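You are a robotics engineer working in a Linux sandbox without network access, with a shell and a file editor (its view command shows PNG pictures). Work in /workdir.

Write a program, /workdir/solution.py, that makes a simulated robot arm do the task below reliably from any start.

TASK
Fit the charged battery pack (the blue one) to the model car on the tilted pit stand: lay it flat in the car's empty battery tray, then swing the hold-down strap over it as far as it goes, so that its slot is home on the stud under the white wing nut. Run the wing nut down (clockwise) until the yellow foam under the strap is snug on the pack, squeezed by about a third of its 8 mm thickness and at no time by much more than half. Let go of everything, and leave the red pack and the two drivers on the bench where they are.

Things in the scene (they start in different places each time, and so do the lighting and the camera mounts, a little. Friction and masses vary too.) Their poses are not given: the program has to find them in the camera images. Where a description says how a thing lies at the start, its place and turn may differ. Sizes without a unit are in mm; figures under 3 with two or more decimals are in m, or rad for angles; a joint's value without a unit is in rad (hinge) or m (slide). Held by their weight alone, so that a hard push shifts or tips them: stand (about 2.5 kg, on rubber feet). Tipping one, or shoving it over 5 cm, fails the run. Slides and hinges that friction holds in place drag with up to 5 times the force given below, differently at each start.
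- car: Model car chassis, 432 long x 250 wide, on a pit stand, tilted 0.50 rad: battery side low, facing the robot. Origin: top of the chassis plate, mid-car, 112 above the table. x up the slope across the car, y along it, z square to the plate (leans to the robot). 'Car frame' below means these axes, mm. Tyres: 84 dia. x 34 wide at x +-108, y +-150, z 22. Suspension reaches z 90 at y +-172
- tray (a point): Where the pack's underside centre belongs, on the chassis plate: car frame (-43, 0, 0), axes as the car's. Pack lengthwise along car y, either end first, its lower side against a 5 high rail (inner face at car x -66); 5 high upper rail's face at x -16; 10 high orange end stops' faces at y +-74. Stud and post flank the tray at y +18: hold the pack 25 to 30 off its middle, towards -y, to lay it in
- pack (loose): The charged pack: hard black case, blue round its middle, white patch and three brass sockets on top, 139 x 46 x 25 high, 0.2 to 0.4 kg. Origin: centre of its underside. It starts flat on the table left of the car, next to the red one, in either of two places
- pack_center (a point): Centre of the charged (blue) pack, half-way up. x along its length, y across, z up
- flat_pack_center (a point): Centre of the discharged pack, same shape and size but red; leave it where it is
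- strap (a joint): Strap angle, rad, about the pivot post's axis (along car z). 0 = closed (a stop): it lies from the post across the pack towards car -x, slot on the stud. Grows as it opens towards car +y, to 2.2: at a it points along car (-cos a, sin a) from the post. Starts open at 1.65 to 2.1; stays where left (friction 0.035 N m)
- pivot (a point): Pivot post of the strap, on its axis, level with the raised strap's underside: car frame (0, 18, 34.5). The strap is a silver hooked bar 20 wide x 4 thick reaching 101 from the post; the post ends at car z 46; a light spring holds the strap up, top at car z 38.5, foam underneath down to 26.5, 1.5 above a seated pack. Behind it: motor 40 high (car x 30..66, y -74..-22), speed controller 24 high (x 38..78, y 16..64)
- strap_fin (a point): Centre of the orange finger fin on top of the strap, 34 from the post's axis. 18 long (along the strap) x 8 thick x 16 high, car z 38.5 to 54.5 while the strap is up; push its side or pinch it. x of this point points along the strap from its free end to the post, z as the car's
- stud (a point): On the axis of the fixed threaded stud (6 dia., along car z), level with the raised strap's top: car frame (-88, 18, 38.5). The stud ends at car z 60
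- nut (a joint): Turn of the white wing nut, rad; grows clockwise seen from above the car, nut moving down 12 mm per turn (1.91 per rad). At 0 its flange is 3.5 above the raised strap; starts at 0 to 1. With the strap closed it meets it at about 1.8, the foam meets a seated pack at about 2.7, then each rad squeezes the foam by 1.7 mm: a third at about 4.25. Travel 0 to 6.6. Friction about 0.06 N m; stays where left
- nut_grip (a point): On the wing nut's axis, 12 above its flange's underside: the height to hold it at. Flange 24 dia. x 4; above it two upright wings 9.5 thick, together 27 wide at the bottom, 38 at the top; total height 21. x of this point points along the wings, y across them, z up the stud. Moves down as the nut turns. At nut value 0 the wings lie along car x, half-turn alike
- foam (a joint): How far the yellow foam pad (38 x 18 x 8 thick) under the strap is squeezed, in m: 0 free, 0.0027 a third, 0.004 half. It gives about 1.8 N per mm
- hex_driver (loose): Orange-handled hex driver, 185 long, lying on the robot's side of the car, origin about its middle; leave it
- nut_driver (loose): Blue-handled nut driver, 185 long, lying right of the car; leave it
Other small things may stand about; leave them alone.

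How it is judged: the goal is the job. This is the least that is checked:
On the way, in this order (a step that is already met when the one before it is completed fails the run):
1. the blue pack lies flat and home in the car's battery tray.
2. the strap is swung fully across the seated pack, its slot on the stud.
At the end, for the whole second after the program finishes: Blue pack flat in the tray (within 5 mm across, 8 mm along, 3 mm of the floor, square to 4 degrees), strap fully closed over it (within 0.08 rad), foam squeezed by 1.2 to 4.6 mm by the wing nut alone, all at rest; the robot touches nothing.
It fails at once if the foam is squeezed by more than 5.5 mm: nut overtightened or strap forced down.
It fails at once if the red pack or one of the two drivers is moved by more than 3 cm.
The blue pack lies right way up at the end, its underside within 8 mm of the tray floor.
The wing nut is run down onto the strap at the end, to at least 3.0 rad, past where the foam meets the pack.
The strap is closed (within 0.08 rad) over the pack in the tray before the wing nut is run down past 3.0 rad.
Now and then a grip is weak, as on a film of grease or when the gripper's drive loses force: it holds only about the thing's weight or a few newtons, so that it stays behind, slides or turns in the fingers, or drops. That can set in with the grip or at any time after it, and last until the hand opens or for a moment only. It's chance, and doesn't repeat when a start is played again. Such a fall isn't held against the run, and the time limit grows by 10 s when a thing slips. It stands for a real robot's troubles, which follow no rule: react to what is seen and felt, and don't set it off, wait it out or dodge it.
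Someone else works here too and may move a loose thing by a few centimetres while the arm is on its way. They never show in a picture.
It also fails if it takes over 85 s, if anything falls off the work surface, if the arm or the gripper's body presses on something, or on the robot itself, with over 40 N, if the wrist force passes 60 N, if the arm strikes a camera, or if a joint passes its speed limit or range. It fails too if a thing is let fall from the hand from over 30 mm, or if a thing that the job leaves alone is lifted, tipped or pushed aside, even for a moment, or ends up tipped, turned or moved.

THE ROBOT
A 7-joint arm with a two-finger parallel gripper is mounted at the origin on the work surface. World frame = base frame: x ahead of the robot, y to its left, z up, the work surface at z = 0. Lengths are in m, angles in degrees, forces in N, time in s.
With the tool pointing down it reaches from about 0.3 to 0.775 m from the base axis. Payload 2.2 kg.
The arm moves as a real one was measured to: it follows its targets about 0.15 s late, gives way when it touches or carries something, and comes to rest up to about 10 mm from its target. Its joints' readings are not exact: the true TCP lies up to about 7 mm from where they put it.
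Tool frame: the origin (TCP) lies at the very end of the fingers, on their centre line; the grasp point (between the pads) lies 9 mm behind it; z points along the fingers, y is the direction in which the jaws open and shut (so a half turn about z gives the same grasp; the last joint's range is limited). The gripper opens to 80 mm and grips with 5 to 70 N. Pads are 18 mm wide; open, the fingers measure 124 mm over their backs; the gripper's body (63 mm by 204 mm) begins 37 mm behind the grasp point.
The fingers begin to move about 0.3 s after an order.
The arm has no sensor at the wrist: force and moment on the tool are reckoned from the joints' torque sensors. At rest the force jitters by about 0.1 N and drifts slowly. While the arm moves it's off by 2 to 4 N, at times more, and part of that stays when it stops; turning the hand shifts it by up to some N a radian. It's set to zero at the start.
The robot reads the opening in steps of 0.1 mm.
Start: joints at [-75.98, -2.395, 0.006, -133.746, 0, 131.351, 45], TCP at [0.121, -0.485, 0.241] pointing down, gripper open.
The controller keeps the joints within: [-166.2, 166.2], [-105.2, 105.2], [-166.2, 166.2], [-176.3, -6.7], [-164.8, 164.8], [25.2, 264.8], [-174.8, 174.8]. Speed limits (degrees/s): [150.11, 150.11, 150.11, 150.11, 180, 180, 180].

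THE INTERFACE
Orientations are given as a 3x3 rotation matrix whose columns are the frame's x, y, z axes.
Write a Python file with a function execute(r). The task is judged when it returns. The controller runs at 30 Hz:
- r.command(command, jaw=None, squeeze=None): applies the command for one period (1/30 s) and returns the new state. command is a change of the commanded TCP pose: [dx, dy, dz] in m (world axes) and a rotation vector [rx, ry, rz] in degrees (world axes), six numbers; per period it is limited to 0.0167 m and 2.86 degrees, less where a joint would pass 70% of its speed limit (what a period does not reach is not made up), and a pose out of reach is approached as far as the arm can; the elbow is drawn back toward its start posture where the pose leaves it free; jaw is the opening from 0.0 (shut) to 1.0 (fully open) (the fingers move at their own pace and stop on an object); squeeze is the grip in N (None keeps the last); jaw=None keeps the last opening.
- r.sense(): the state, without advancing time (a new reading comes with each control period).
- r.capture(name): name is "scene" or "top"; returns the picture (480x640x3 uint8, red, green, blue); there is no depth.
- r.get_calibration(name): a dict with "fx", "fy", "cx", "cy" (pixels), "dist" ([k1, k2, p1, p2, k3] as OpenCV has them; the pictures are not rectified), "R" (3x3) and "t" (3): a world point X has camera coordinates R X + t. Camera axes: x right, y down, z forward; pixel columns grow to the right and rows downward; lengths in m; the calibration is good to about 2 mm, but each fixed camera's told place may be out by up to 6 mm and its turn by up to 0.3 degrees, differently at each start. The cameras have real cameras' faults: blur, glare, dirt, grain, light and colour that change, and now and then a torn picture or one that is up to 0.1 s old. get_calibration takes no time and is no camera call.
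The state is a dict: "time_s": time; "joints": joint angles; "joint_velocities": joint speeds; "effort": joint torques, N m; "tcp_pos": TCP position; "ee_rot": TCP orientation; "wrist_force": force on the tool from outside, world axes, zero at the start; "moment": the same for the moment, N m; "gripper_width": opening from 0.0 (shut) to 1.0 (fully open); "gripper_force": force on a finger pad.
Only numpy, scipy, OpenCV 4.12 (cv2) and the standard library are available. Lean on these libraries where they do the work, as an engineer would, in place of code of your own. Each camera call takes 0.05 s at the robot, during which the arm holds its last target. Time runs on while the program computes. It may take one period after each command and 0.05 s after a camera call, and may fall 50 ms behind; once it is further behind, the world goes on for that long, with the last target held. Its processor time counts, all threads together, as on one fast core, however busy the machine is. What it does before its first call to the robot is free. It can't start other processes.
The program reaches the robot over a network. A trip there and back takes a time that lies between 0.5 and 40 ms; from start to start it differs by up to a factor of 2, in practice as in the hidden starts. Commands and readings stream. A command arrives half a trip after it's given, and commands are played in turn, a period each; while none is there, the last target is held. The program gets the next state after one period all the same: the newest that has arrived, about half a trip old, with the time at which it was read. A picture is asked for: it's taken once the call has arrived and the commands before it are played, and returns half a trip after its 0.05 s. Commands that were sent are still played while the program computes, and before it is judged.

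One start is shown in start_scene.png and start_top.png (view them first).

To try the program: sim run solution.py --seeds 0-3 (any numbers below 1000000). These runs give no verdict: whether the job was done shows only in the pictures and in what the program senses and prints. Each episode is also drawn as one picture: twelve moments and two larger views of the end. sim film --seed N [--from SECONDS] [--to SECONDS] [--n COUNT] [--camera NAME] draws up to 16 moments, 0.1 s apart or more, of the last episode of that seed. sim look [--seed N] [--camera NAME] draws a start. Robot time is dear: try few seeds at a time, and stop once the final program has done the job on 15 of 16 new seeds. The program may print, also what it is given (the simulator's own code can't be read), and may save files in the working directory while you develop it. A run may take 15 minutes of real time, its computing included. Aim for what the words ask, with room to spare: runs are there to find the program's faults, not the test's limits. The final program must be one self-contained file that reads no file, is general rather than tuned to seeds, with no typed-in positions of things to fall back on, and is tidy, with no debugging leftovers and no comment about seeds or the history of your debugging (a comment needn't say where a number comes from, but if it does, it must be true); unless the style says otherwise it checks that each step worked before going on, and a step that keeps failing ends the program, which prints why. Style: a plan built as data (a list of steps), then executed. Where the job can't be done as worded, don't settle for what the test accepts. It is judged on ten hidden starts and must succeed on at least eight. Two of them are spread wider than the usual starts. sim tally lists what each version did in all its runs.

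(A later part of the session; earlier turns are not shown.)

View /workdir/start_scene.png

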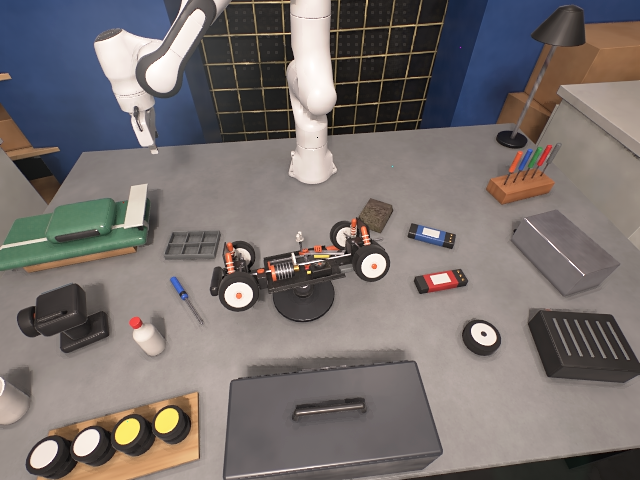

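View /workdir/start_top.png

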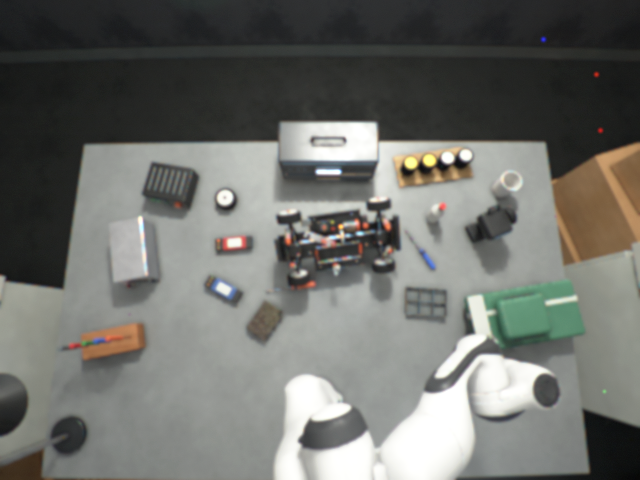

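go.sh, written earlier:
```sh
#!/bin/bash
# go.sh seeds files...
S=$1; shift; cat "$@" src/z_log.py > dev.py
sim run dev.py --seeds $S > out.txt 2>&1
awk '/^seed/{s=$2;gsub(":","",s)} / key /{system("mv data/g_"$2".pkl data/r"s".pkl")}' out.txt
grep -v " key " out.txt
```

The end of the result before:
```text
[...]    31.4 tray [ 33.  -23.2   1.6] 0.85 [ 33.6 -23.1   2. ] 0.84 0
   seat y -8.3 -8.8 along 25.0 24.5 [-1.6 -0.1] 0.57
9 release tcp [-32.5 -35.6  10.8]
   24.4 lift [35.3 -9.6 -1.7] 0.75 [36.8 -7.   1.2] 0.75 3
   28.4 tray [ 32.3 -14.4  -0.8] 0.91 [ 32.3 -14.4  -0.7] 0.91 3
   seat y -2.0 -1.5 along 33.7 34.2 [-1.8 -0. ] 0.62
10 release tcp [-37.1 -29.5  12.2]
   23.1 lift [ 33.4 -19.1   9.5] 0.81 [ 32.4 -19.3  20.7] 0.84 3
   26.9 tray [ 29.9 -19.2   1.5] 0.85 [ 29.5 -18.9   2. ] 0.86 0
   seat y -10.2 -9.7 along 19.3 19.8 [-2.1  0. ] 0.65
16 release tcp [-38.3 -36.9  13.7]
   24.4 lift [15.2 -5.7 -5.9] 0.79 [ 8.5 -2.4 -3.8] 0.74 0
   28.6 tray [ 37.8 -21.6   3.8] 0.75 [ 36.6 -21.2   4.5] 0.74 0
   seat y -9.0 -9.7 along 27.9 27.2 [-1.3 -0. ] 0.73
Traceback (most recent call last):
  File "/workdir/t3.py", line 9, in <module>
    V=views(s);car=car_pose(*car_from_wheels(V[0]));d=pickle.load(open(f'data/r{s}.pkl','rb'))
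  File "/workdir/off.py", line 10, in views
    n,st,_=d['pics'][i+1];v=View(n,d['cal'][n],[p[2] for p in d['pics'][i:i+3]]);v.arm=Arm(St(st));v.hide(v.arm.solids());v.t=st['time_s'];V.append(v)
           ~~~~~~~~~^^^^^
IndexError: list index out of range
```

```bash
cd /workdir; python3 - <<'E'
import re
p='src/b_arm.py';s=open(p).read()
s=s.replace('''    @property
    def wrist(self):''','''    @property
    def moment(self):
        """About the TCP, in N mm."""
        return 1000 * np.asarray(self.state["moment"]) - np.cross(MOMENT_ORIGIN * self.pose.rot[:, 2], self.force)

    @property
    def wrist(self):''')
s=s.replace('''TOOL_LENGTH = 219.4
''','''TOOL_LENGTH = 219.4
MOMENT_ORIGIN = 210.0                                                              # behind the TCP
''')
open(p,'w').write(s)
p='src/c_job.py';s=open(p).read()
a=s.index('    def lower_pack');b=s.index('    def release_pack')
s=s[:a]+'''    def lower_pack(self, x, y):
        """Lower the pack at (x, y) until it rests.

        A drooping end lands first; the hand swings down round it, and the pack levels itself between the pads.
        """
        arm, car, hand, planned = self.arm, self.car, self.over_tray(), self.grasp.hold
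        along, height, droop, _ = self.hold
        along += np.clip(0.2 * (planned.along - along), -1.5, 1.5)
        height += np.clip(0.5 * (planned.height - height), -1.5, 1.5)
        underside, down, sag = np.array([along, 0, height]), -car.rot[:, 2], self.sag()
        long_end = along + PACK_HALF_LENGTH

        def holding_at(z):
            slope = np.arcsin(np.clip(z, 0, sag) / long_end)
            shortening = long_end * (1 - np.cos(slope)) - height * np.sin(slope)
            return hand.shifted(car.to_world([x, y + 0.6 * shortening, z]) - self.pads(hand).to_world(underside))

        def level():
            return car.to_local(self.pads(arm.pose).to_world(underside))[2]

        def landed():
            if not felt():
                untouched.append((level(), arm.force, arm.moment))
            return resists() or self.pack_gone()

        top, untouched = 15 + sag, deque([(level(), arm.force, arm.moment)], maxlen=6)
        felt = resists = arm.resists(down, 9)
        if not arm.move(holding_at(top), 55, landed, 0.4):
            arm.settle(1.0, 1.2)
            felt, resists = arm.resists(down, 2.5), arm.resists(down, 7.5)
            if sag > 9:
                arm.set_jaws(0, 0.85 * along)
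                resists = arm.resists(down, 10)
            duration = (top + 12) / (15 + 0.2 * sag)
            arm.follow(lambda share: holding_at(top - share * (top + 12)), duration, landed, ramp=0.05)
            arm.set_jaws(0, 70)
        if self.pack_gone():
            raise StepFailed("the pack slipped out of the fingers over the tray")
        self.hold = self.hold._replace(droop=min(droop, max(level() - 5, 0) / long_end))
        _, force, moment = untouched[0]
        lever = (arm.moment - moment) @ car.rot[:, 0] / max((force - arm.force) @ down, 3)
        first = untouched[-1][0] - sag if sag < 9 else level()
        self.say('landed', x, y, level(), first, sag, lever, self.tcp_on_car(), arm.state['joints'].round())
        return Landing(level(), first, self.tcp_on_car()[1] + lever)

    def lay_pack(self):
        """Put the pack down between the end stops, on the tray's floor or with only its edge on the upper rail."""
        arm = self.arm
        x, y, other_xs = -40.0, 1.0, cycle([-43.0, -37.0])
        for _ in range(5):
            rest, first, load_y = self.lower_pack(x, y)
            if rest > 14:                                   # on the nut or the post
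                x = next(other_xs)
            elif load_y < -45 and rest > 6:                 # on the near end stop
                y += 4
            elif first > 6.5 if load_y > 35 else first > 8:
                y += 4 * np.sign(load_y + 45) * -1
            elif rest > 3 and x < -37:                      # on a rail, and it may be the lower one
                x = -37.0
            else:
                return
            arm.move(arm.goal.shifted(10 * self.car.rot[:, 2]), 40)
            arm.wait(0.15)
        raise StepFailed("the pack keeps coming to rest above the tray's floor")

'''+s[b:]
s=s.replace('''            elif first > 6.5 if load_y > 35 else first > 8:
                y += 4 * np.sign(load_y + 45) * -1
''','''            elif first > (6.5 if load_y > 35 else 8):       # on the far one, where the pack pivots up
                y -= 4
''')
s=s.replace('''Grasp = namedtuple("Grasp", "tool entry clearance facing opening hold")
''','''Grasp = namedtuple("Grasp", "tool entry clearance facing opening hold")
# The height of the lowered pack at rest and where it first touched, and the car's y at which it bears.
Landing = namedtuple("Landing", "rest first load_y")
''')
s=s.replace('''    def withdraw(self):
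        self.rise_from_car(WORK_HEIGHT + 25)
        self.arm.wait(0.3)''','''    def withdraw(self):
        self.rise_from_car(WORK_HEIGHT + 25)
        self.arm.wait(0.2)''')
open(p,'w').write(s)
E
cat > f.sh <<'E'
grep -vE "touch|swung|drawn| 0.0 strap| 0.0 pack| 0.0 car|closed 0" | cut -c1-230
E
./go.sh 102,108,14 src/[abc]_*.py | sh f.sh
```

```text
seed 102: ran (70.94 s, 1.59 s of it while the program computed)
  peaks (forces smoothed over 0.04 s; joint_speed as a share of its limit): {'wrist_N': 10.51, 'joint_speed': 0.69}; upsets: ['pack was moved 26 mm at 18.1 s']
  printed:
    13.5 offset [3.49, 0.36, 1.02] [-6.0, 17.0, 3.0, -155.0, 7.0, 200.0, -49.0]
    13.9 grasp 1.0 78.0 11.82 [39.0, -18.0, 0.0, 0.0] [5.0, 50.0, 150.0]
    18.7 pack ['scene'] [[596.18, 312.59, -3.17, 0.88, 0.99, 0.32]]
    18.7 grasp 1.0 78.0 -1.76 [48.0, -18.0, 0.0, 0.0] [0.0, 0.0, 150.0]
    18.7 push 40.0 -1.0 0.3 24.48
    30.1 pack ['scene', 'top'] [[598.42, 357.36, 3.08, 0.88, 1.0, 0.37], [602.94, 352.03, 3.14, 0.7, 0.49, 0.16]]
    30.1 grasp 1.0 78.0 28.29 [30.0, -18.0, 0.0, 0.0] [0.0, 0.0, 150.0]
    35.0 gripped 45.32 69.42 [-0.67, -0.63, -1.87]
    36.6 hold [0.68, 22.7, -18.02, 0.28, 3.14] [0.83, 23.51, -3.72, -0.16, 0.0] 45.32 69.42
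    36.6 hold [0.82, 23.95, -20.52, 0.23, 0.0] [0.84, 23.44, -3.8, -0.16, 0.0] 45.32 69.42
    41.1 hold [0.64, 23.17, -18.08, 0.01, 3.14] [0.81, 29.76, -18.06, 0.01, 0.0] 45.32 69.45
    45.3 landed -40.0 1.0 0.1 0.57 1.04 21.79 [-39.75, -28.54, 9.93] [12.0, 16.0, -13.0, -154.0, -2.0, 197.0, -36.0]
    47.3 squared [-0.66, -27.9, 11.81] 1.56
    48.8 seated [0.95, -1.12, -0.03] [0.71, 0.23, 0.3]
    55.5 pushed [-36.88, 30.55, 45.72] -0.45 [-0.2, 9.59, -1.31] [49.0, 11.0, -38.0, -155.0, 9.0, 191.0, -37.0]
    61.3 nut 10.58 57.81 [-87.51, 19.04, 47.9] 0.49 [39.0, 11.0, -22.0, -162.0, 27.0, 200.0, -110.0]
    66.8 turned 10.29 60.71 [-87.75, 19.7, 41.9] 4.22 [-12.0, 18.0, 23.0, -164.0, 16.0, 220.0, 103.0]
    69.2 seated [0.84, -1.85, -0.02] [0.75, 0.38, 0.33]
    Done: pack seated, strap closed, wing nut at 4.22 rad.
seed 108: ran (56.16 s, 1.11 s of it while the program computed)
  peaks (forces smoothed over 0.04 s; joint_speed as a share of its limit): {'wrist_N': 10.74, 'joint_speed': 0.67}; upsets: ['pack was moved 27 mm at 15.8 s']
  printed:
    12.5 offset [6.23, 1.76, -0.23] [-16.0, 19.0, 6.0, -150.0, -1.0, 198.0, -49.0]
    12.8 grasp 1.0 78.0 -5.26 [30.0, -18.0, 0.0, 0.0] [0.0, 0.0, 150.0]
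    12.8 push 40.0 1.0 0.0 12.64
    16.2 pack ['scene'] [[377.2, 208.82, 0.7, 0.91, 0.49, 0.34]]
    16.2 grasp 1.0 78.0 10.66 [48.0, -18.0, 0.0, 0.0] [0.0, 0.0, 150.0]
    22.9 gripped 45.61 68.79 [1.8, 0.13, 0.47]
    24.4 hold [0.81, 44.1, -14.94, 0.02, 3.14] [0.9, 51.53, -14.98, 0.02, 0.0] 45.61 68.85
    28.0 hold [0.7, 40.07, -17.49, 0.01, 3.14] [0.8, 47.94, -17.51, 0.01, 0.0] 45.61 68.94
    31.1 landed -40.0 1.0 0.22 -0.2 1.32 14.8 [-39.96, -46.57, 10.05] [-6.0, 17.0, -4.0, -149.0, -12.0, 195.0, -37.0]
    33.2 squared [-0.92, -45.31, 12.15] 1.66
    34.7 seated [1.12, 0.16, -0.03] [0.61, 0.27, 0.24]
    40.7 pushed [-36.78, 30.9, 45.56] -0.1 [-0.27, 7.74, 0.25] [26.0, 11.0, -23.0, -152.0, -1.0, 190.0, -35.0]
    46.5 nut 10.88 56.04 [-89.04, 18.98, 48.13] 0.5 [27.0, 11.0, -22.0, -160.0, 7.0, 199.0, -102.0]
    52.0 turned 10.29 61.8 [-88.64, 19.99, 41.36] 4.23 [-24.0, 18.0, 26.0, -161.0, 8.0, 214.0, 101.0]
    54.4 seated [1.19, -1.34, -0.01] [0.61, 0.43, 0.27]
    Done: pack seated, strap closed, wing nut at 4.23 rad.
seed 14: ran (58.34 s, 1.85 s of it while the program computed)
  peaks (forces smoothed over 0.04 s; joint_speed as a share of its limit): {'wrist_N': 14.23, 'joint_speed': 0.52}
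  printed:
    14.6 offset [3.96, -5.69, 1.0] [-50.0, 30.0, 30.0, -134.0, -3.0, 185.0, -74.0]
    15.0 grasp 1.0 78.0 30.35 [30.0, -18.0, 0.0, 3.14] [0.0, 0.0, 150.0]
    19.3 pack ['scene'] [[646.16, 219.79, -1.99, 0.89, 0.98, 0.34]]
    19.3 grasp 1.0 78.0 24.99 [30.0, -18.0, 0.0, 3.14] [0.0, 0.0, 150.0]
    23.3 gripped 45.32 69.96 [-0.44, 0.83, -2.02]
    24.9 hold [0.59, 38.45, -13.23, 0.04, 0.0] [0.81, 30.57, -14.5, 0.02, 3.14] 45.32 69.94
    29.1 hold [0.61, 38.17, -17.13, 0.04, 0.0] [0.66, 30.11, -17.45, 0.03, 3.14] 45.32 69.95
    29.1 hold [0.37, 17.77, -15.85, 0.35, 3.14] [0.59, 30.14, -17.55, 0.02, 3.14] 45.32 69.95
    33.3 landed -40.0 1.0 1.16 -1.3 2.98 -8.17 [-40.92, -29.24, 10.83] [-45.0, 27.0, 30.0, -136.0, 6.0, 185.0, -78.0]
    35.2 squared [-0.09, -30.13, 12.67] 1.62
    36.7 seated [1.93, -1.27, -0.03] [0.62, 0.32, 0.35]
    42.9 pushed [-37.36, 31.25, 45.78] 0.25 [0.11, 9.28, -3.33] [-43.0, 18.0, 33.0, -143.0, -1.0, 185.0, -65.0]
    44.0 closed 1.12 1.12
    48.7 nut 10.29 59.4 [-87.14, 18.32, 47.77] 0.5 [-49.0, 18.0, 31.0, -149.0, -20.0, 191.0, -114.0]
    54.2 turned 10.14 59.85 [-87.12, 19.49, 40.55] 4.23 [-55.0, 22.0, 47.0, -148.0, 28.0, 192.0, 58.0]
    56.6 closed 1.01 1.01
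    56.6 seated [1.58, -1.2, -0.03] [0.69, 0.45, 0.36]
    Done: pack seated, strap closed, wing nut at 4.23 rad.
3 run
```

```bash
cd /workdir; grep -c Landing src/c_job.py; cat > inj.py <<'E'

_ex0 = execute
class _Inj:
    """Development only: weakens the grip to exercise the recoveries."""
    def __init__(s, r): s.r=r; s.t0=None; s.over=False; s.n0=None; s.nover=False
    def command(s, c, jaw=None, squeeze=None):
        st=s.r.sense(); t=st['time_s']; w=st['gripper_width']*80
        if s.t0 is None and jaw==0 and 43<w<48 and st['gripper_force']>30: s.t0=t
        if s.t0 and jaw>0: s.over=True
        if s.t0 and not s.over and _A<t-s.t0<_B:
            if _DROP: jaw=0.62
            else: squeeze=5
        if _NUT and s.over and s.n0 is None and jaw==0 and 8<w<13 and st['gripper_force']>30: s.n0=t
        if s.n0 and jaw>0: s.nover=True
        if s.n0 and not s.nover and t-s.n0>2: squeeze=5
        return s.r.command(c, jaw=jaw, squeeze=squeeze)
    def sense(s): return s.r.sense()
    def get_calibration(s,n): return s.r.get_calibration(n)
    def capture(s,n): return s.r.capture(n)
def execute(r): _ex0(_Inj(r))
E
echo "_A,_B,_DROP,_NUT=0,99,0,1" > i1.py; ./go.sh 12 src/[abc]_*.py i1.py inj.py | sh f.sh
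echo "_A,_B,_DROP,_NUT=3,4,0,0" > i1.py; ./go.sh 13 src/[abc]_*.py i1.py inj.py | sh f.sh
```

```text
2
seed 12: ran (63.19 s, 1.43 s of it while the program computed)
  peaks (forces smoothed over 0.04 s; joint_speed as a share of its limit): {'wrist_N': 13.94, 'joint_speed': 0.66}
  printed:
    13.6 offset [2.44, 0.45, 1.75] [21.0, 20.0, -14.0, -149.0, 12.0, 197.0, -40.0]
    13.9 grasp -1.0 78.0 39.0 [30.0, -18.0, 0.0, 3.14] [0.0, 0.0, 150.0]
    18.2 pack ['scene'] [[610.65, 338.84, 1.38, 0.87, 0.6, 0.18]]
    18.2 grasp -1.0 78.0 38.37 [30.0, -18.0, 0.0, 3.14] [0.0, 0.0, 150.0]
    22.8 gripped 46.06 4.98 [0.03, -0.01, -1.58]
    24.1 regrip 0.04 45.47
    24.1 draw out [0.0, 36.0, 0.0]
    26.5 hold [0.78, 36.6, -19.13, 0.04, 0.0] [0.89, 27.55, -19.09, 0.04, 3.14] 45.47 69.25
    31.9 hold [0.61, 33.46, -19.96, -0.01, 0.0] [0.77, 32.48, -20.5, -0.01, 3.14] 45.47 69.29
    34.9 landed -40.0 1.0 -0.77 -0.69 0.0 -2.81 [-39.62, -30.22, 10.49] [36.0, 20.0, -30.0, -147.0, -7.0, 192.0, 161.0]
    36.9 squared [-0.95, -29.86, 11.69] 1.58
    38.4 seated [0.22, -3.7, 0.03] [0.59, 0.26, 0.16]
    48.0 pushed [-37.89, 30.45, 45.01] -0.55 [-4.04, 6.0, 1.78] [57.0, 18.0, -47.0, -146.0, -22.0, 186.0, 0.0]
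    53.4 nut 10.58 57.31 [-87.56, 17.06, 47.94] 0.49 [65.0, 18.0, -51.0, -155.0, -7.0, 191.0, -72.0]
    58.9 turned 12.82 5.09 [-89.05, 19.55, 41.48] 4.23 [71.0, 22.0, -44.0, -148.0, 53.0, 184.0, 96.0]
    61.4 seated [1.3, -3.28, 0.01] [0.64, 0.39, 0.15]
    Done: pack seated, strap closed, wing nut at 4.23 rad.
1 run
seed 13: stopped at 28.73 s: the arm or the gripper's body pressed on something with over 40 N (gripper body/arm wrist3 on pack_c0) (28.73 s, 1.34 s of it while the program computed)
  peaks (forces smoothed over 0.04 s; joint_speed as a share of its limit): {'wrist_N': 37.82, 'joint_speed': 0.53}; upsets: ['pack was moved 32 mm at 5.8 s']
  printed:
    13.7 offset [3.71, -1.82, 1.38] [16.0, 25.0, -13.0, -139.0, 1.0, 191.0, -34.0]
    14.1 grasp 1.0 78.0 24.01 [30.0, -18.0, 0.0, 0.0] [0.0, 0.0, 150.0]
    17.7 pack ['scene'] [[417.06, 138.62, 1.12, 0.79, 1.0, 0.29]]
    17.7 grasp 1.0 78.0 33.77 [30.0, -18.0, 0.0, 0.0] [0.0, 0.0, 150.0]
    21.8 gripped 45.47 68.92 [0.39, 0.49, -0.29]
    23.4 hold [0.78, 27.24, -19.56, -0.03, 3.14] [0.91, 33.04, -19.05, -0.01, 0.0] 45.47 68.96
    'carry the pack over the tray' failed: the pack slipped, or met something, on its way to the car
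1 run
```

```bash
cd /workdir; sim film --seed 13 --from 24.5 --to 28.7 --n 12; OMP_NUM_THREADS=1 python3 tail.py 13 24 29 4 c
```

```text
picture: /workdir/pics/part_4_13.png
24.05 [-67.   -5.7 192.4] [-116.4    8.6  217.4] [-1.   1.1 -4.9] 69.0 45.5 [  14  -14    0 -146    0  133   -8]
24.18 [-33.3 -16.2 176.7] [-82.1  -4.6 205.2] [ 1.  -0.7 -3.5] 69.0 45.5 [  13   -9   -2 -140    0  133  -15]
24.32 [ -2.7 -26.2 162.4] [-46.6 -19.9 187. ] [ 2.8 -1.5 -3.5] 69.0 45.5 [  11   -4   -4 -134    0  132  -22]
24.45 [  8.1 -28.2 157.3] [-14.9 -31.1 168.5] [ 3.4 -0.8 -4.1] 69.0 45.5 [  10    2   -5 -127    0  130  -28]
24.58 [  4.3 -26.5 162. ] [  3.1 -34.5 155.1] [ 2.6 -1.  -5.7] 68.9 45.5 [  10    5   -5 -123    0  129  -32]
24.72 [  0.2 -27.3 157.7] [  4.8 -30.6 151.8] [ 2.1 -0.5 -4.7] 4.9 46.2 [  10    6   -5 -122    0  129  -33]
24.85 [ -7.1 -27.8 145.7] [  1.8 -27.7 151.7] [ 3.6 -0.4 -5.4] 5.0 45.8 [  10    6   -4 -123    0  131  -33]
24.98 [-14.9 -28.1 132.8] [ -5.5 -28.2 140.7] [ 3.8  0.  -2.4] 5.0 45.6 [  10    5   -4 -128    0  138  -33]
25.12 [-21.7 -27.3 113.5] [-16.2 -28.9 124.9] [ 3.   0.9 -4.8] 5.0 45.6 [   9    5   -4 -133    0  148  -33]
25.25 [-29.6 -27.3 101. ] [-26.9 -29.6 111.9] [ 4.  -0.3 -3.7] 5.0 45.6 [   9    5   -4 -138    0  160  -34]
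25.38 [-35.3 -27.8  92. ] [-36.2 -28.7 101. ] [ 3.1 -1.3  7.8] 5.0 45.6 [   9    6   -4 -143    1  171  -35]
25.52 [-35.9 -22.4  99.4] [-38.7 -26.5 100.4] [ 1.  -2.1 16.4] 5.1 46.7 [   7    7   -1 -146    4  181  -38]
25.65 [-33.1 -22.5  98.5] [-42.4 -26.4 101.8] [ 2.4 -2.2  7.4] 4.9 46.5 [   6    7    0 -148    5  185  -38]
25.78 [-32.1 -22.8  96.6] [-40.2 -25.  102.2] [ 1.3 -0.8  0.3] 69.1 45.3 [   8    7   -1 -148    6  184  -38]
25.92 [-31.6 -23.1  94.4] [-38.9 -24.9 101.6] [-0.1  0.5  5. ] 69.2 45.3 [   8    7   -1 -147    6  183  -38]
26.05 [-31.  -23.1 104.5] [-37.7 -24.9 101.4] [0.1 0.8 4.3] 69.2 45.3 [   8    7   -1 -147    6  182  -38]
26.18 [-25.4 -22.8 115.7] [-36.3 -24.7 101.3] [ 0.1  0.1 -2.2] 68.9 45.3 [   9    7   -2 -146    5  181  -38]
26.32 [-18.2 -23.8 129.4] [-31.9 -23.4 103.3] [-0.5 -1.1 -4.4] 68.9 45.3 [  10    6   -4 -143    4  174  -37]
26.45 [-11.2 -24.  143.1] [-21.6 -22.  115.5] [ 2.2  0.8 -5. ] 68.9 45.3 [  10    4   -4 -139    2  163  -36]
26.58 [ -2.6 -23.1 149.8] [-12.6 -22.2 133.8] [ 2.4 -1.1 -5.3] 68.9 45.3 [  10    3   -5 -135    1  152  -36]
26.72 [  2.1 -23.1 159.3] [ -7.2 -21.9 148.9] [ 2.4 -0.1 -5.2] 68.9 45.3 [  10    3   -5 -130    1  141  -36]
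26.85 [  2.  -25.1 163.8] [ -2.2 -21.5 160.7] [ 2.   2.2 -4.6] 68.9 45.3 [  10    3   -5 -126    1  133  -36]
26.98 [ -7.4 -22.2 170.1] [ -0.4 -22.1 164.1] [ 4.1  1.5 -5.5] 68.9 45.3 [  10    4   -5 -124    1  129  -36]
27.12 [-34.1 -13.3 184.7] [ -5.4 -22.9 162.8] [ 6.   0.8 -4.6] 68.9 45.3 [  10    4   -5 -124    1  129  -35]
27.25 [-66.7  -2.8 202.6] [-24.2 -16.  166.6] [ 6.6 -2.5 -7. ] 68.9 45.3 [  11    2   -4 -127    0  129  -31]
27.38 [-99.3   7.5 220.4] [-55.2  -1.1 183.4] [ 4.5  0.5 -6.5] 68.9 45.3 [  12   -2   -2 -132    0  129  -24]
27.52 [-126.7   15.5  236. ] [-88.9   9.8 205.9] [ 4.   0.2 -4.7] 68.9 45.3 [  13   -8    0 -138    0  129  -16]
27.65 [-132.2   13.6  239.5] [-120.3   16.1  225.7] [ 3.5  0.8 -4. ] 68.9 45.3 [  13  -14    2 -144    0  129   -9]
27.78 [-130.8   13.8  229.6] [-135.8   15.2  237. ] [ 1.9 -0.2 -4.6] 68.9 45.3 [  13  -17    3 -147    0  129   -5]
27.92 [-138.1   15.   216.4] [-137.    11.4  236.6] [ 3.  -0.1 -3.3] 68.9 45.3 [  13  -18    2 -149    0  130   -5]
28.05 [-151.7   15.4  192.3] [-141.1   10.8  225.7] [ 4.9  0.5 -2.2] 68.9 45.3 [  13  -17    2 -149    0  132   -5]
28.18 [-166.9   15.3  165.1] [-153.7   10.7  203.8] [ 2.  -0.4 -1.8] 68.9 45.3 [  13  -14    2 -151    0  137   -5]
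28.32 [-182.1   15.1  137.9] [-170.7   10.2  175.9] [ 3.3 -0.6 -3.7] 68.9 45.3 [  13  -10    2 -152    0  142   -4]
28.45 [-197.1   14.9  110.8] [-186.5   10.3  148.4] [ 2.4 -1.4 -3.2] 68.9 45.3 [  13   -5    2 -153    0  148   -4]
28.58 [-210.1   15.7   82.9] [-201.    10.6  122.5] [ 3.1 -0.8 -2.3] 68.9 45.3 [  13    0    2 -154    0  153   -4]
28.72 [-220.4   16.2   63.2] [-213.7   12.1   98.1] [20.1 -4.9 69.6] 68.1 45.2 [  13    5    2 -154   -1  158   -3]
```

View /workdir/pics/part_4_13.png

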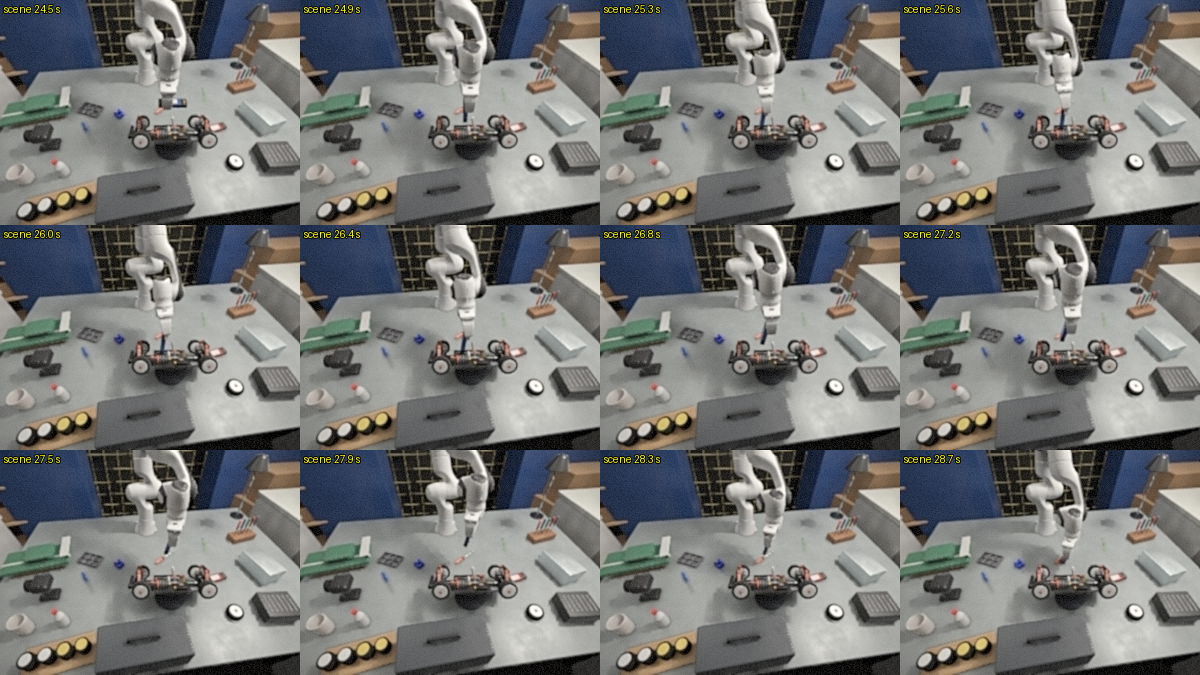

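```bash
cd /workdir; python3 - <<'E'
p='src/c_job.py';s=open(p).read()
a=s.index('    def put_pack_back');b=s.index('    def retake_from_tray')
s=s[:a]+'''    def put_pack_back(self):
        """Set the pack down where it came from, by feel, as it may hang from the fingers at any angle."""
        arm, tool = self.arm, self.grasp.tool
        spot, long_end = Pose(np.r_[self.grasp.entry[:2], tool.pos[2]], tool.rot), self.pads(tool).rot[:, 0]
        self.hold = self.grasp.hold._replace(droop=np.pi / 2)

        def height():
            return arm.pose.pos[2] - spot.pos[2]

        if height() > 70:
            self.travel(spot)
            arm.move(spot.shifted((PACK_HALF_LENGTH + self.hold.along + 30) * Z), 200)
            arm.wait(0.3)
        calm = np.mean(arm.forces, axis=0)
        arm.creep(-Z, height() + 10, arm.resists(-Z, 6), 45)
        ahead = arm.goal.shifted(50 * long_end + 20 * Z)
        if height() > 65 and self.way_in(ahead.shifted(-20 * Z), arm.opening)[0] > AMPLE_CLEARANCE:
            arm.move(arm.goal.shifted(20 * Z), 100)
            arm.move(ahead, 100)
        # Where an end stands on the bench, the hand backs away from it until the pack pivots down.
        arm.set_jaws(0, 15)
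        for _ in range(round(height() / 18 / PERIOD)):
            load = (arm.force - calm)[2] / 9
            if height() < 4:
                break
            arm.tick(arm.goal.shifted(1.3 * (np.clip(load - 1, -1, 0.5) * Z - np.clip(2 * load - 1, 0, 1) * long_end)), 0)
        arm.rebase()
        arm.work_jaws(62)
        arm.move(arm.goal.shifted(150 * Z), 200)

'''+s[b:]
s=s.replace("TRAVEL_HEIGHT + self.sag()], pose.rot))","TRAVEL_HEIGHT + 0.6 * self.sag()], pose.rot))")
a=s.index('    def lift_pack');b=s.index('    def over_tray')
s=s[:a]+'''    def draw_out(self):
        """The least shift that takes the pack from under the car without crowding the red one."""
        car = KDTree(self.car.to_world(np.vstack(CAR_SOLIDS))[:, :2])
        red = KDTree(self.red_pack.to_world(PACK_FOOTPRINT)[:, :2])
        pack = self.pack.to_world(PACK_FOOTPRINT)[::2, :2]

        def crowding(shift):
            to_car = car.query(pack + shift[:2], distance_upper_bound=20)[0].min()
            to_red = red.query(pack + shift[:2], distance_upper_bound=25)[0].min()
            return max(20 - to_car, 0) + shift.any() * max(25 - to_red, 0) + 0.1 * np.linalg.norm(shift)

        if not crowding(np.zeros(3)):
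            return np.zeros(3)
        return min(grid(np.arange(-60, 61, 12), np.arange(-60, 61, 12), [0]), key=crowding)

    def move_pack(self, place, speed):
        if self.arm.move(Pose(place, self.arm.goal.rot), speed, self.grip_weak):
            raise StepFailed("the grip on the pack gave way")

    def ease_pack_off(self):
        """Lift the pack just far enough to show whether the grip holds it level."""
        grasp, shift = self.grasp, self.draw_out()
        self.grasp = grasp._replace(entry=grasp.entry + shift)
        if shift.any():
            self.say('draw out', shift)
            self.move_pack(self.arm.goal.pos + shift + 7 * Z, 70)
        self.move_pack(grasp.tool.pos + shift + 40 * Z, 110)
        self.arm.wait(0.2)

    def lift_pack(self):
        """Lift the pack the way the hand came in."""
        entry = self.grasp.entry
        if np.linalg.norm((entry - self.arm.goal.pos)[:2]) > 10:
            self.move_pack(entry, 200)
        self.move_pack(np.r_[entry[:2], TRAVEL_HEIGHT - 10], 220)
        self.arm.wait(0.15)

    def check_pack_level(self):
        view = self.arm.look("scene")
        view.hide([self.seen_car["scene"].to_world(solid) for solid in CAR_SOLIDS])
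        along, height, _, heading = self.grasp.hold
        steepest = np.arcsin(min((self.arm.pose.pos - self.grasp.tool.pos)[2] / (along + PACK_HALF_LENGTH), 0.95))
        level, hanging = (hanging_pack_fit(view, self.seen_pads(), [along, 0, height], heading, droop)
                          for droop in (0, steepest))
        self.say('level', level.values, level[1:], hanging.values, hanging[1:])
        fit = hanging if hanging.match > level.match + 0.05 else level
        if fit.match > 0.6 and fit.visible > 0.3 and fit.blueness > 0.03 and fit.values[2] > max(0.6 * steepest, 0.2):
            raise StepFailed("the pack has turned in the fingers")

'''+s[b:]
s=s.replace('''        pads = self.seen_car["scene"].child(*self.pads(self.arm.pose).within(self.car))

        def best_fit''','''
        def best_fit''').replace("view, known = self.look_at_car(), self.grasp.hold","view, known = self.look_at_car(), self.grasp.hold").replace("pitched_pack_fit(view, pads, heading, [known","pitched_pack_fit(view, self.seen_pads(), heading, [known")
s=s.replace('''    def see_hold(self):''','''    def seen_pads(self):
        """That frame, now, as the scene camera has it."""
        return self.seen_car["scene"].child(*self.pads(self.arm.pose).within(self.car))

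    def see_hold(self):''')
s=s.replace('''    def pads(self, tool):''','''    def grip_weak(self):
        return self.pack_gone() or self.arm.pad_force < 15

    def pads(self, tool):''')
s=s.replace('''        arm = self.arm
        self.descend(grasp)
        arm.work_jaws(0, 70)
        self.say('gripped', arm.opening, arm.pad_force, grasp.to_local(arm.pose.pos))
        if self.pack_gone():
            raise StepFailed("the jaws did not close on the pack")
''','''        arm = self.arm
        self.descend(tool)
        arm.work_jaws(0, 70)
        self.say('gripped', arm.opening, arm.pad_force, tool.to_local(arm.pose.pos))
        if self.grip_weak():
            raise StepFailed("the jaws did not close firmly on the pack")
''').replace("def close_on_pack(self, grasp):","def close_on_pack(self, tool):")
s=s.replace("lambda: self.pack_gone() or np.linalg.norm(arm.force - calm) > 14","lambda: self.grip_weak() or np.linalg.norm(arm.force - calm) > 14")
s=s.replace('''            if rest > 14:                                   # on the nut or the post
                x = next(other_xs)
''','''            if rest > 14:                                   # on the nut or the post, or turned in the fingers
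                x = next(other_xs)
                self.carry_pack()
                self.check_hold()
''').replace("cycle([-43.0, -37.0])","cycle([-42.0, -37.0])")
s=s.replace('''    Step("lift the pack",''','''    Step("ease the pack off the bench", Job.ease_pack_off, [Job.check_pack_level], Job.regain_pack),
    Step("lift the pack",''')
s=s.replace("(np.abs(fit.values) > [12, 4.5, 0.07]).any():","(np.abs(fit.values + 1.5 * Y) > [12, 5, 0.07]).any():")
s=s.replace('''        if fit.match < 0.3 or fit.blueness < 0.08 or (np.abs(fit.values + 1.5 * Y) > [12, 5, 0.07]).any():''','''        along, height, pitch = fit.values
        if not (fit.match > 0.3 and fit.blueness > 0.08 and abs(along) < 12 and -7 < height < 3.5 and abs(pitch) < 0.07):''')
open(p,'w').write(s)
p='src/a_vision.py';s=open(p).read()
s=s.replace('''def strap_frame(angle):''','''def hanging_pack_fit(view, pads, offset, heading, droop):
    """Fit a shift across and down the picture and the droop of a pack that pivots about the y axis of `pads`."""
    def pose_of(right, down, pitch):
        pivot = pads.shifted([right, down, 0] @ view.cal["R"])
        return pivot.child(np.zeros(3), turn(pitch * Y)).child(offset, turn(heading * Z))

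    return fit_pack(view, pose_of, [0, 0, droop])


def strap_frame(angle):''')
open(p,'w').write(s)
E
cat > inj.py <<'E'

_ex0 = execute
class _Inj:
    """Development only: weakens the grip to exercise the recoveries; _HIDE masks the pad force, like grease."""
    def __init__(s, r): s.r=r; s.t0=None; s.over=False
    def command(s, c, jaw=None, squeeze=None):
        st=s.r.sense(); t=st['time_s']; w=st['gripper_width']*80
        if s.t0 is None and jaw==0 and 43<w<48 and st['gripper_force']>30: s.t0=t
        if s.t0 and jaw>0: s.over=True
        on=s.t0 and not s.over and _A<t-s.t0<_B
        if on:
            if _DROP: jaw=0.62
            else: squeeze=5
        st=dict(s.r.command(c, jaw=jaw, squeeze=squeeze))
        if _HIDE and s.t0 and not s.over: st['gripper_force']=69.0
        return st
    def sense(s): return s.r.sense()
    def get_calibration(s,n): return s.r.get_calibration(n)
    def capture(s,n): return s.r.capture(n)
def execute(r): _ex0(_Inj(r))
E
echo "_A,_B,_DROP,_HIDE=3.8,99,0,1" > i1.py; ./go.sh 13 src/[abc]_*.py i1.py inj.py | sh f.sh
echo "_A,_B,_DROP,_HIDE=0.4,99,0,1" > i1.py; ./go.sh 15 src/[abc]_*.py i1.py inj.py | sh f.sh
```

```text
seed 13: ran (79.31 s, 1.58 s of it while the program computed)
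  peaks (forces smoothed over 0.04 s; joint_speed as a share of its limit): {'wrist_N': 16.98, 'joint_speed': 0.53}; upsets: ['pack was moved 32 mm at 5.9 s']
  printed:
    13.8 offset [3.71, -1.8, 1.4] [16.0, 25.0, -13.0, -139.0, 1.0, 191.0, -34.0]
    14.1 grasp 1.0 78.0 24.0 [30.0, -18.0, 0.0, 0.0] [0.0, 0.0, 150.0]
    17.8 pack ['scene'] [[416.98, 138.61, 1.12, 0.79, 1.0, 0.3]]
    17.8 grasp 1.0 78.0 33.77 [30.0, -18.0, 0.0, 0.0] [0.0, 0.0, 150.0]
    21.8 gripped 45.47 69.0 [0.42, 0.48, -0.3]
    22.7 level [-1.01, 0.31, -0.02] [0.81, 0.57, 0.27] [-0.82, 32.68, -0.34] [0.53, 0.74, 0.22]
    24.2 level [3.01, 0.3, -0.01] [0.91, 0.64, 0.32] [-21.48, 20.99, -0.1] [0.61, 0.8, 0.26]
    'carry the pack over the tray' failed: the pack slipped, or met something, on its way to the car
    40.8 pack ['scene'] [[416.57, 136.35, 1.08, 0.81, 1.0, 0.3]]
    40.8 grasp 1.0 78.0 36.68 [30.0, -18.0, 0.0, 0.0] [0.0, 0.0, 150.0]
    41.5 pack ['scene'] [[416.56, 136.35, 1.08, 0.81, 1.0, 0.3]]
    41.5 grasp 1.0 78.0 36.74 [30.0, -18.0, 0.0, 0.0] [0.0, 0.0, 150.0]
    45.6 gripped 45.47 69.28 [0.47, 0.33, 0.39]
    46.5 level [-1.12, -1.24, 0.01] [0.82, 0.59, 0.28] [-1.15, -1.25, 0.01] [0.84, 0.59, 0.28]
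    48.0 level [1.71, 0.06, 0.0] [0.9, 0.64, 0.34] [-3.48, 24.22, -0.1] [0.78, 0.76, 0.28]
    51.1 hold [0.73, 25.25, -18.31, 0.01, 3.14] [0.88, 28.56, -18.21, 0.02, 0.0] 45.47 69.34
    54.4 landed -40.0 1.0 0.13 -1.64 1.89 -8.01 [-39.74, -27.3, 10.19] [24.0, 25.0, -18.0, -136.0, -1.0, 188.0, -28.0]
    56.4 squared [-0.49, -26.81, 11.31] 1.54
    57.9 seated [2.08, -2.36, -0.0] [0.7, 0.31, 0.33]
    64.3 pushed [-36.73, 30.33, 45.89] -0.67 [-0.49, 6.31, -0.3] [41.0, 21.0, -31.0, -137.0, -9.0, 182.0, -14.0]
    69.6 nut 10.73 59.4 [-86.92, 16.73, 47.2] 0.5 [48.0, 21.0, -38.0, -145.0, -14.0, 188.0, -70.0]
    75.1 turned 10.43 59.87 [-87.99, 20.26, 40.07] 4.23 [42.0, 22.0, -20.0, -140.0, 49.0, 188.0, 89.0]
    77.5 seated [2.26, -3.01, 0.0] [0.69, 0.42, 0.33]
    Done: pack seated, strap closed, wing nut at 4.23 rad.
1 run
seed 15: ran (71.27 s, 1.48 s of it while the program computed)
  peaks (forces smoothed over 0.04 s; joint_speed as a share of its limit): {'wrist_N': 10.6, 'joint_speed': 0.71}
  printed:
    13.4 offset [4.36, 0.34, 0.66] [3.0, 17.0, -4.0, -155.0, 11.0, 200.0, -46.0]
    13.8 grasp -1.0 78.0 21.55 [39.0, -18.0, 0.0, 3.14] [0.0, 0.0, 150.0]
    18.0 pack ['scene'] [[508.97, 271.28, 1.04, 0.83, 0.48, 0.29]]
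    18.0 grasp -1.0 78.0 18.73 [39.0, -18.0, 0.0, 3.14] [0.0, 0.0, 150.0]
    22.5 gripped 45.61 69.0 [-0.05, 0.35, -1.35]
    22.5 draw out [12.0, 24.0, 0.0]
    'ease the pack off the bench' failed: the grip on the pack gave way
    26.0 pack ['scene'] [[513.74, 287.77, 1.01, 0.82, 0.62, 0.29]]
    26.0 grasp -1.0 78.0 24.59 [30.0, -18.0, 0.0, 3.14] [0.0, 0.0, 150.0]
    27.1 pack ['scene'] [[513.68, 287.74, 1.01, 0.84, 0.61, 0.28]]
    27.1 grasp -1.0 78.0 24.89 [30.0, -18.0, 0.0, 3.14] [0.0, 0.0, 150.0]
    31.0 gripped 45.47 69.27 [0.47, 0.13, -1.69]
    31.0 draw out [0.0, 12.0, 0.0]
    32.3 level [0.21, -0.9, 0.05] [0.88, 0.42, 0.31] [0.22, -0.93, 0.05] [0.87, 0.42, 0.31]
    33.8 level [-0.67, 0.08, 0.02] [0.88, 0.63, 0.31] [-2.64, -1.01, 1.29] [0.28, 0.52, 0.02]
    39.5 hold [0.67, 44.56, -19.83, 0.01, 0.0] [0.77, 35.97, -19.91, 0.01, 3.14] 45.47 69.32
    43.0 landed -40.0 1.0 0.44 0.74 0.98 154.85 [-40.31, -33.66, 11.4] [-147.0, -18.0, 142.0, -153.0, -22.0, 197.0, 168.0]
    45.0 squared [-1.59, -32.43, 12.91] 1.52
    46.5 seated [0.52, -1.98, -0.01] [0.64, 0.24, 0.3]
    55.8 pushed [-36.9, 30.47, 45.63] -0.53 [-1.07, 3.84, -2.0] [-119.0, -14.0, 125.0, -154.0, -11.0, 189.0, -14.0]
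    61.7 nut 9.99 59.99 [-87.57, 16.36, 48.46] 0.5 [-107.0, -21.0, 109.0, -160.0, -34.0, 198.0, -52.0]
    67.1 turned 9.84 59.98 [-93.09, 17.79, 42.43] 4.24 [-118.0, -18.0, 122.0, -161.0, -19.0, 201.0, 148.0]
    69.5 SHIFTED [-1.27, -1.56, 0.7] 0.02
    69.5 seated [1.34, -1.9, -0.0] [0.75, 0.39, 0.28]
    Done: pack seated, strap closed, wing nut at 4.24 rad.
1 run
```

```bash
cd /workdir; export OMP_NUM_THREADS=1; python3 tail.py 15 22 24.2 4; echo; python3 tail.py 15 33.5 40 5; cat dry.py
```

```text
22.01 [527.2 308.4  -4.2] [529.  304.7  13.2] [-2.9 -2.1  1.9] 0.0 72.6 [  27   39    3 -112   -4  151   18]
22.14 [527.2 308.4  -4.1] [528.9 304.8  13.1] [-3.  -2.5  2.1] 0.0 59.9 [  27   39    3 -112   -4  151   18]
22.27 [527.2 308.4  -4.1] [528.9 304.8  13.1] [-2.4 -3.3  2. ] 1.2 46.7 [  27   39    3 -112   -4  151   18]
22.41 [527.2 308.4  -4.1] [528.9 304.8  13.1] [-3.4 -3.   3.7] 68.9 45.6 [  27   39    3 -112   -4  151   18]
22.54 [528.6 309.2  -3.4] [528.9 304.8  13. ] [-3.8 -3.2  5. ] 68.9 45.6 [  27   39    3 -112   -4  151   18]
22.68 [531.6 315.5  -4.1] [529.  305.   13.2] [-3.2 -3.2  0.1] 68.9 45.6 [  27   39    3 -112   -3  151   18]
22.81 [535.2 322.8  -2. ] [530.2 308.1  13.8] [-3.7 -3.3 -0.8] 4.9 46.5 [  28   39    2 -111   -3  151   18]
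22.94 [538.9 330.    0.2] [533.3 316.1  15.8] [-2.6 -2.2  0.1] 5.0 46.2 [  28   40    2 -110   -3  150   18]
23.07 [541.3 333.9   2.2] [537.6 324.1  19.7] [-3.3 -2.6  0. ] 5.0 45.6 [  29   40    2 -109   -3  149   18]
23.21 [539.2 331.4   6.2] [540.6 328.8  22.3] [-3.3 -2.7  0.8] 5.0 45.6 [  29   40    2 -108   -3  149   18]
23.34 [536.4 330.1  16.5] [541.2 328.9  22.5] [-4.1 -2.   0.6] 5.0 45.6 [  29   40    2 -107   -3  148   18]
23.48 [536.2 330.2  27.8] [542.1 329.5  24.7] [-3.8 -2.6 -1.4] 5.0 45.6 [  29   40    2 -107   -2  148   18]
23.61 [541.3 332.9  20.5] [544.7 330.6  35.2] [-3.2 -2.1  0.1] 0.0 28.8 [  29   39    2 -107   -2  148   18]
23.74 [542.8 333.6  15.8] [546.1 331.2  44.5] [-0.6 -0.3  1.4] 0.0 4.5 [  29   38    2 -107   -2  147   18]
23.88 [542.8 333.6  15.8] [543.3 329.   36.9] [-2.5 -2.   1.9] 0.0 0.4 [  29   39    2 -107   -2  147   18]
24.01 [542.8 333.6  15.8] [541.8 327.8  32.8] [-2.9 -1.5  1.8] 0.0 8.8 [  29   39    2 -107   -2  147   18]
24.14 [542.8 333.6  15.8] [542.6 328.3  33.5] [-2.6 -1.2  2.1] 0.0 21.8 [  29   39    2 -107   -2  147   18]

33.56 [524.5 327.  233.3] [533.4 325.1 234.2] [-2.3 -2.2 -1.3] 69.3 45.5 [  31   17    1 -108   -1  127   19]
33.73 [525.3 328.7 226.5] [531.3 323.8 247.9] [-3.2 -1.8 -1.4] 69.3 45.5 [  31   16    1 -108   -1  125   19]
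34.08 [526.1 329.4 230. ] [527.7 322.2 238.4] [-2.3 -2.8 -1.2] 69.3 45.5 [  31   17    1 -109   -1  125   19]
34.25 [522.4 323.8 233.3] [529.2 323.5 240.8] [-4.2 -1.7 -0.1] 69.3 45.5 [  31   17    1 -108   -1  125   19]
34.42 [521.6 315.7 232.7] [529.7 322.4 242.2] [-1.8 -0.6 -1.8] 69.3 45.5 [  31   17    1 -108    0  125   20]
34.58 [519.1 301.  232.9] [528.2 313.2 241.7] [-4.   0.7 -1.4] 69.3 45.5 [  31   16    0 -109    0  125   23]
34.75 [515.2 280.3 233.5] [526.6 297.7 241.7] [-0.9  0.7 -2.6] 69.3 45.5 [  31   14   -1 -112    0  126   27]
34.92 [510.4 255.1 234.3] [523.7 276.1 242.3] [-2.9 -0.2 -2.6] 69.3 45.5 [  30   12   -3 -115    1  128   34]
35.08 [505.2 228.1 235.2] [519.  250.2 243.2] [-2.1  0.7 -1.6] 69.3 45.5 [  30    9   -4 -119    1  130   43]
35.25 [500.  201.4 236. ] [512.6 224.3 244.1] [-3.4 -0.1 -1.1] 69.3 45.5 [  29    6   -6 -124    1  132   53]
35.42 [494.8 174.7 236.9] [506.3 198.1 244.9] [-1.7  1.  -1.9] 69.3 45.5 [  28    3   -7 -128    0  133   64]
35.58 [489.2 147.9 238. ] [500.5 171.  245.6] [-1.3  2.7 -2.8] 69.3 45.5 [  27    0   -8 -131    0  135   74]
35.75 [483.3 121.1 239.4] [494.2 144.2 246.6] [-1.8  1.2 -2.6] 69.3 45.5 [  25   -2   -8 -134   -2  136   85]
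35.92 [477.8  94.5 240.4] [487.8 117.5 248.1] [-1.7  1.6 -2.1] 69.3 45.5 [  22   -5   -8 -136   -3  136   96]
36.08 [472.6  67.9 241.2] [481.9  90.8 249.2] [-1.8  1.5 -2.3] 69.3 45.5 [  20   -7   -8 -139   -4  136  106]
36.25 [467.5  42.1 242. ] [476.3  63.9 249.9] [-2.   1.4  0.2] 69.3 45.5 [  17   -9   -8 -141   -5  137  117]
36.42 [463.4  19.6 242.7] [470.8  37.8 250.7] [-1.1  1.7 -3.4] 69.3 45.5 [  14  -10   -8 -142   -6  137  126]
36.58 [461.5   2.8 242.9] [466.   15.3 251.6] [-0.7  0.5 -2.2] 69.3 45.5 [  11  -11   -8 -143   -7  137  135]
36.75 [462.2  -7.4 242. ] [463.7  -0.3 252.3] [-1.5  0.4 -2.2] 69.3 45.5 [   9  -12   -8 -144   -7  137  142]
36.92 [464.7 -11.4 240.4] [463.6  -9.2 252.4] [-0.1  1.7 -1.7] 69.3 45.5 [   7  -12   -7 -144   -8  137  146]
37.08 [465.9 -11.2 240.6] [463.4 -14.  252.4] [ 0.2  0.9 -1.6] 69.3 45.5 [   6  -12   -7 -144   -8  137  148]
37.25 [461.8 -11.2 240.2] [464.3 -14.1 253.1] [-0.   0.2 -0.8] 69.3 45.5 [   6  -12   -7 -143   -7  137  148]
37.42 [459.  -12.1 229.6] [463.7 -13.8 251.2] [ 1.3  0.3 -1. ] 69.3 45.5 [   6  -12   -7 -144   -6  137  148]
37.58 [459.4 -11.3 209.2] [463.6 -13.1 237.3] [ 1.1 -1.   0.3] 69.3 45.5 [   5  -12   -6 -147   -7  144  149]
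37.75 [461.4 -11.  186.6] [459.5 -13.6 216. ] [-0.5 -0.6 -0.1] 69.3 45.5 [   3  -11   -4 -154  -11  157  153]
37.92 [456.5 -10.7 176.5] [457.5 -14.7 197.6] [-0.2 -2.2 -0. ] 69.3 45.5 [  -4   -9   -1 -159  -21  171  161]
38.08 [455.9 -10.7 172.2] [456.5 -13.5 189.8] [-0.  -0.5 -0.5] 69.3 45.5 [ -18   -8   12 -161  -30  180  169]
38.25 [458.  -11.5 164.8] [458.6 -12.3 189.4] [ 0.4 -1.  -0.6] 69.3 45.5 [ -35   -8   28 -161  -31  184  171]
38.42 [462.  -13.6 153.7] [458.7 -12.3 183.8] [-0.2  0.1 -0.1] 69.3 45.5 [ -52   -8   46 -162  -30  188  171]
38.58 [465.7 -13.3 151.1] [458.  -15.3 174.4] [-3.   2.  -0.8] 69.3 45.5 [ -68   -7   62 -163  -23  191  165]
38.75 [468.4 -12.5 147.2] [461.7 -17.4 172.4] [-1.8  0.5 -0.3] 69.3 45.5 [ -71   -6   66 -162  -20  191  162]
38.92 [466.9 -12.2 146.4] [465.7 -14.7 170.5] [-0.8  0.1 -2.6] 69.3 45.5 [ -72   -5   68 -161  -16  190  159]
39.08 [466.  -12.9 145.5] [466.  -14.5 169.1] [ 0.   0.2 -1.5] 69.3 45.5 [ -73   -4   68 -161  -15  190  157]
39.25 [466.3 -12.2 145.1] [465.8 -17.  168. ] [ 0.5  0.6 -0.1] 69.3 45.5 [ -72   -3   67 -161  -14  190  156]
39.42 [466.3 -10.8 144.9] [466.1 -15.8 167.6] [-1.5 -0.1 -0.2] 69.3 45.5 [ -70   -3   65 -161  -13  190  155]
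39.83 [466.  -12.5 143.6] [466.8 -13.1 168.2] [ 0.1  0.4 -1.3] 69.3 45.5 [ -66   -2   62 -161  -11  190  154]
39.99 [465.  -13.8 142.8] [466.9 -16.2 167.4] [-0.1 -0.3 -0.6] 69.3 45.5 [ -66   -2   63 -161   -6  190  150]
from model import *
import glob
from multiprocessing import Pool
exec(''.join(open(f).read() for f in sorted(glob.glob('src/[abc]_*.py'))))
def run(a):
    c,pk,kw=a;globals().update(kw);F=Fake(delay=4);J=Job(F);A=J.arm;car=J.car=car_pose(*c);W=WORK_HEIGHT;Q=[];E=[];on=[0];RE=[]
    t=A.tick
    def tick(*a,**k):
        t(*a,**k)
        if on[0]:E.append(np.linalg.norm(A.pose.pos-A.expected.pos))
    A.tick=tick
    def mark():Q.append(np.degrees(F.q));RE.append(np.degrees(np.linalg.norm(turn_between(A.pose.rot,A.goal.rot))))
    P=lambda *p:car.child(p,ALONG_TRAY)
    J.lean_in(P(-39,-48,W-8));on[0]=1;A.move(P(-39,-48,15),80);A.move(P(-50,-60,3),7);mark();on[0]=0
    g=Pose(np.r_[pk[:2],9],pointing_down(pk[2]));J.travel(g);A.move(g,100);A.wait(3);A.move(g.shifted(236*Z),200);A.wait(.5)
    J.lean_in(J.over_tray());on[0]=1;A.wait(.8);A.move(P(-40,-30,26),55);A.move(P(-40,-30,10),10);mark();A.wait(2);J.rise_from_car();A.wait(.2)
    J.lean_in(J.behind_fin(1.9,W-4,8));A.wait(.3);A.move(J.behind_fin(1.9,44,8),50);A.follow(lambda s:J.behind_fin(1.9*(1-s),45),3,ramp=.15);A.wait(.8);mark();J.rise_from_car();A.wait(.2)
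    flip=min((0,np.pi),key=lambda f:abs(A.turns_to(J.at_nut(.5,f))[2]+1.25));J.lean_in(J.at_nut(.5,flip,W));A.wait(.3);A.move(J.at_nut(.5,flip),50);A.wait(1.5);mark()
    A.follow(lambda s:J.at_nut(.5+3.75*s,flip),5.2,ramp=.15);A.wait(.4);mark();q=np.array([l['joints'] for l in F.log])
    return [abs(q[:,0]).max(),abs(q[:,2]).max(),abs(q[:,4]).max(),abs(Q[0]-Q[1]).max(),max(E),*[x[1] for x in Q],*[x[2] for x in Q],F.t]
if __name__=='__main__':
    rng=np.random.default_rng(1);C=[((rng.uniform(495,565),rng.uniform(-200,20),rng.uniform(-.28,.2)),(rng.uniform(350,600),rng.uniform(180,400),rng.uniform(-1,3))) for _ in range(16)]
    with Pool(4) as p:
      for kw in eval(sys.argv[1]):
        o=np.array(p.map(run,[(*c,kw) for c in C]));print(kw,'flips',(o[:,1]>95).sum(),'q5',(o[:,2]>100).sum(),'laydiff',(o[:,3]>50).sum(),o.mean(0).round(1),o.max(0).round())
        if len(sys.argv)>2:print(np.c_[[c[0] for c in C],o].round(1))
```

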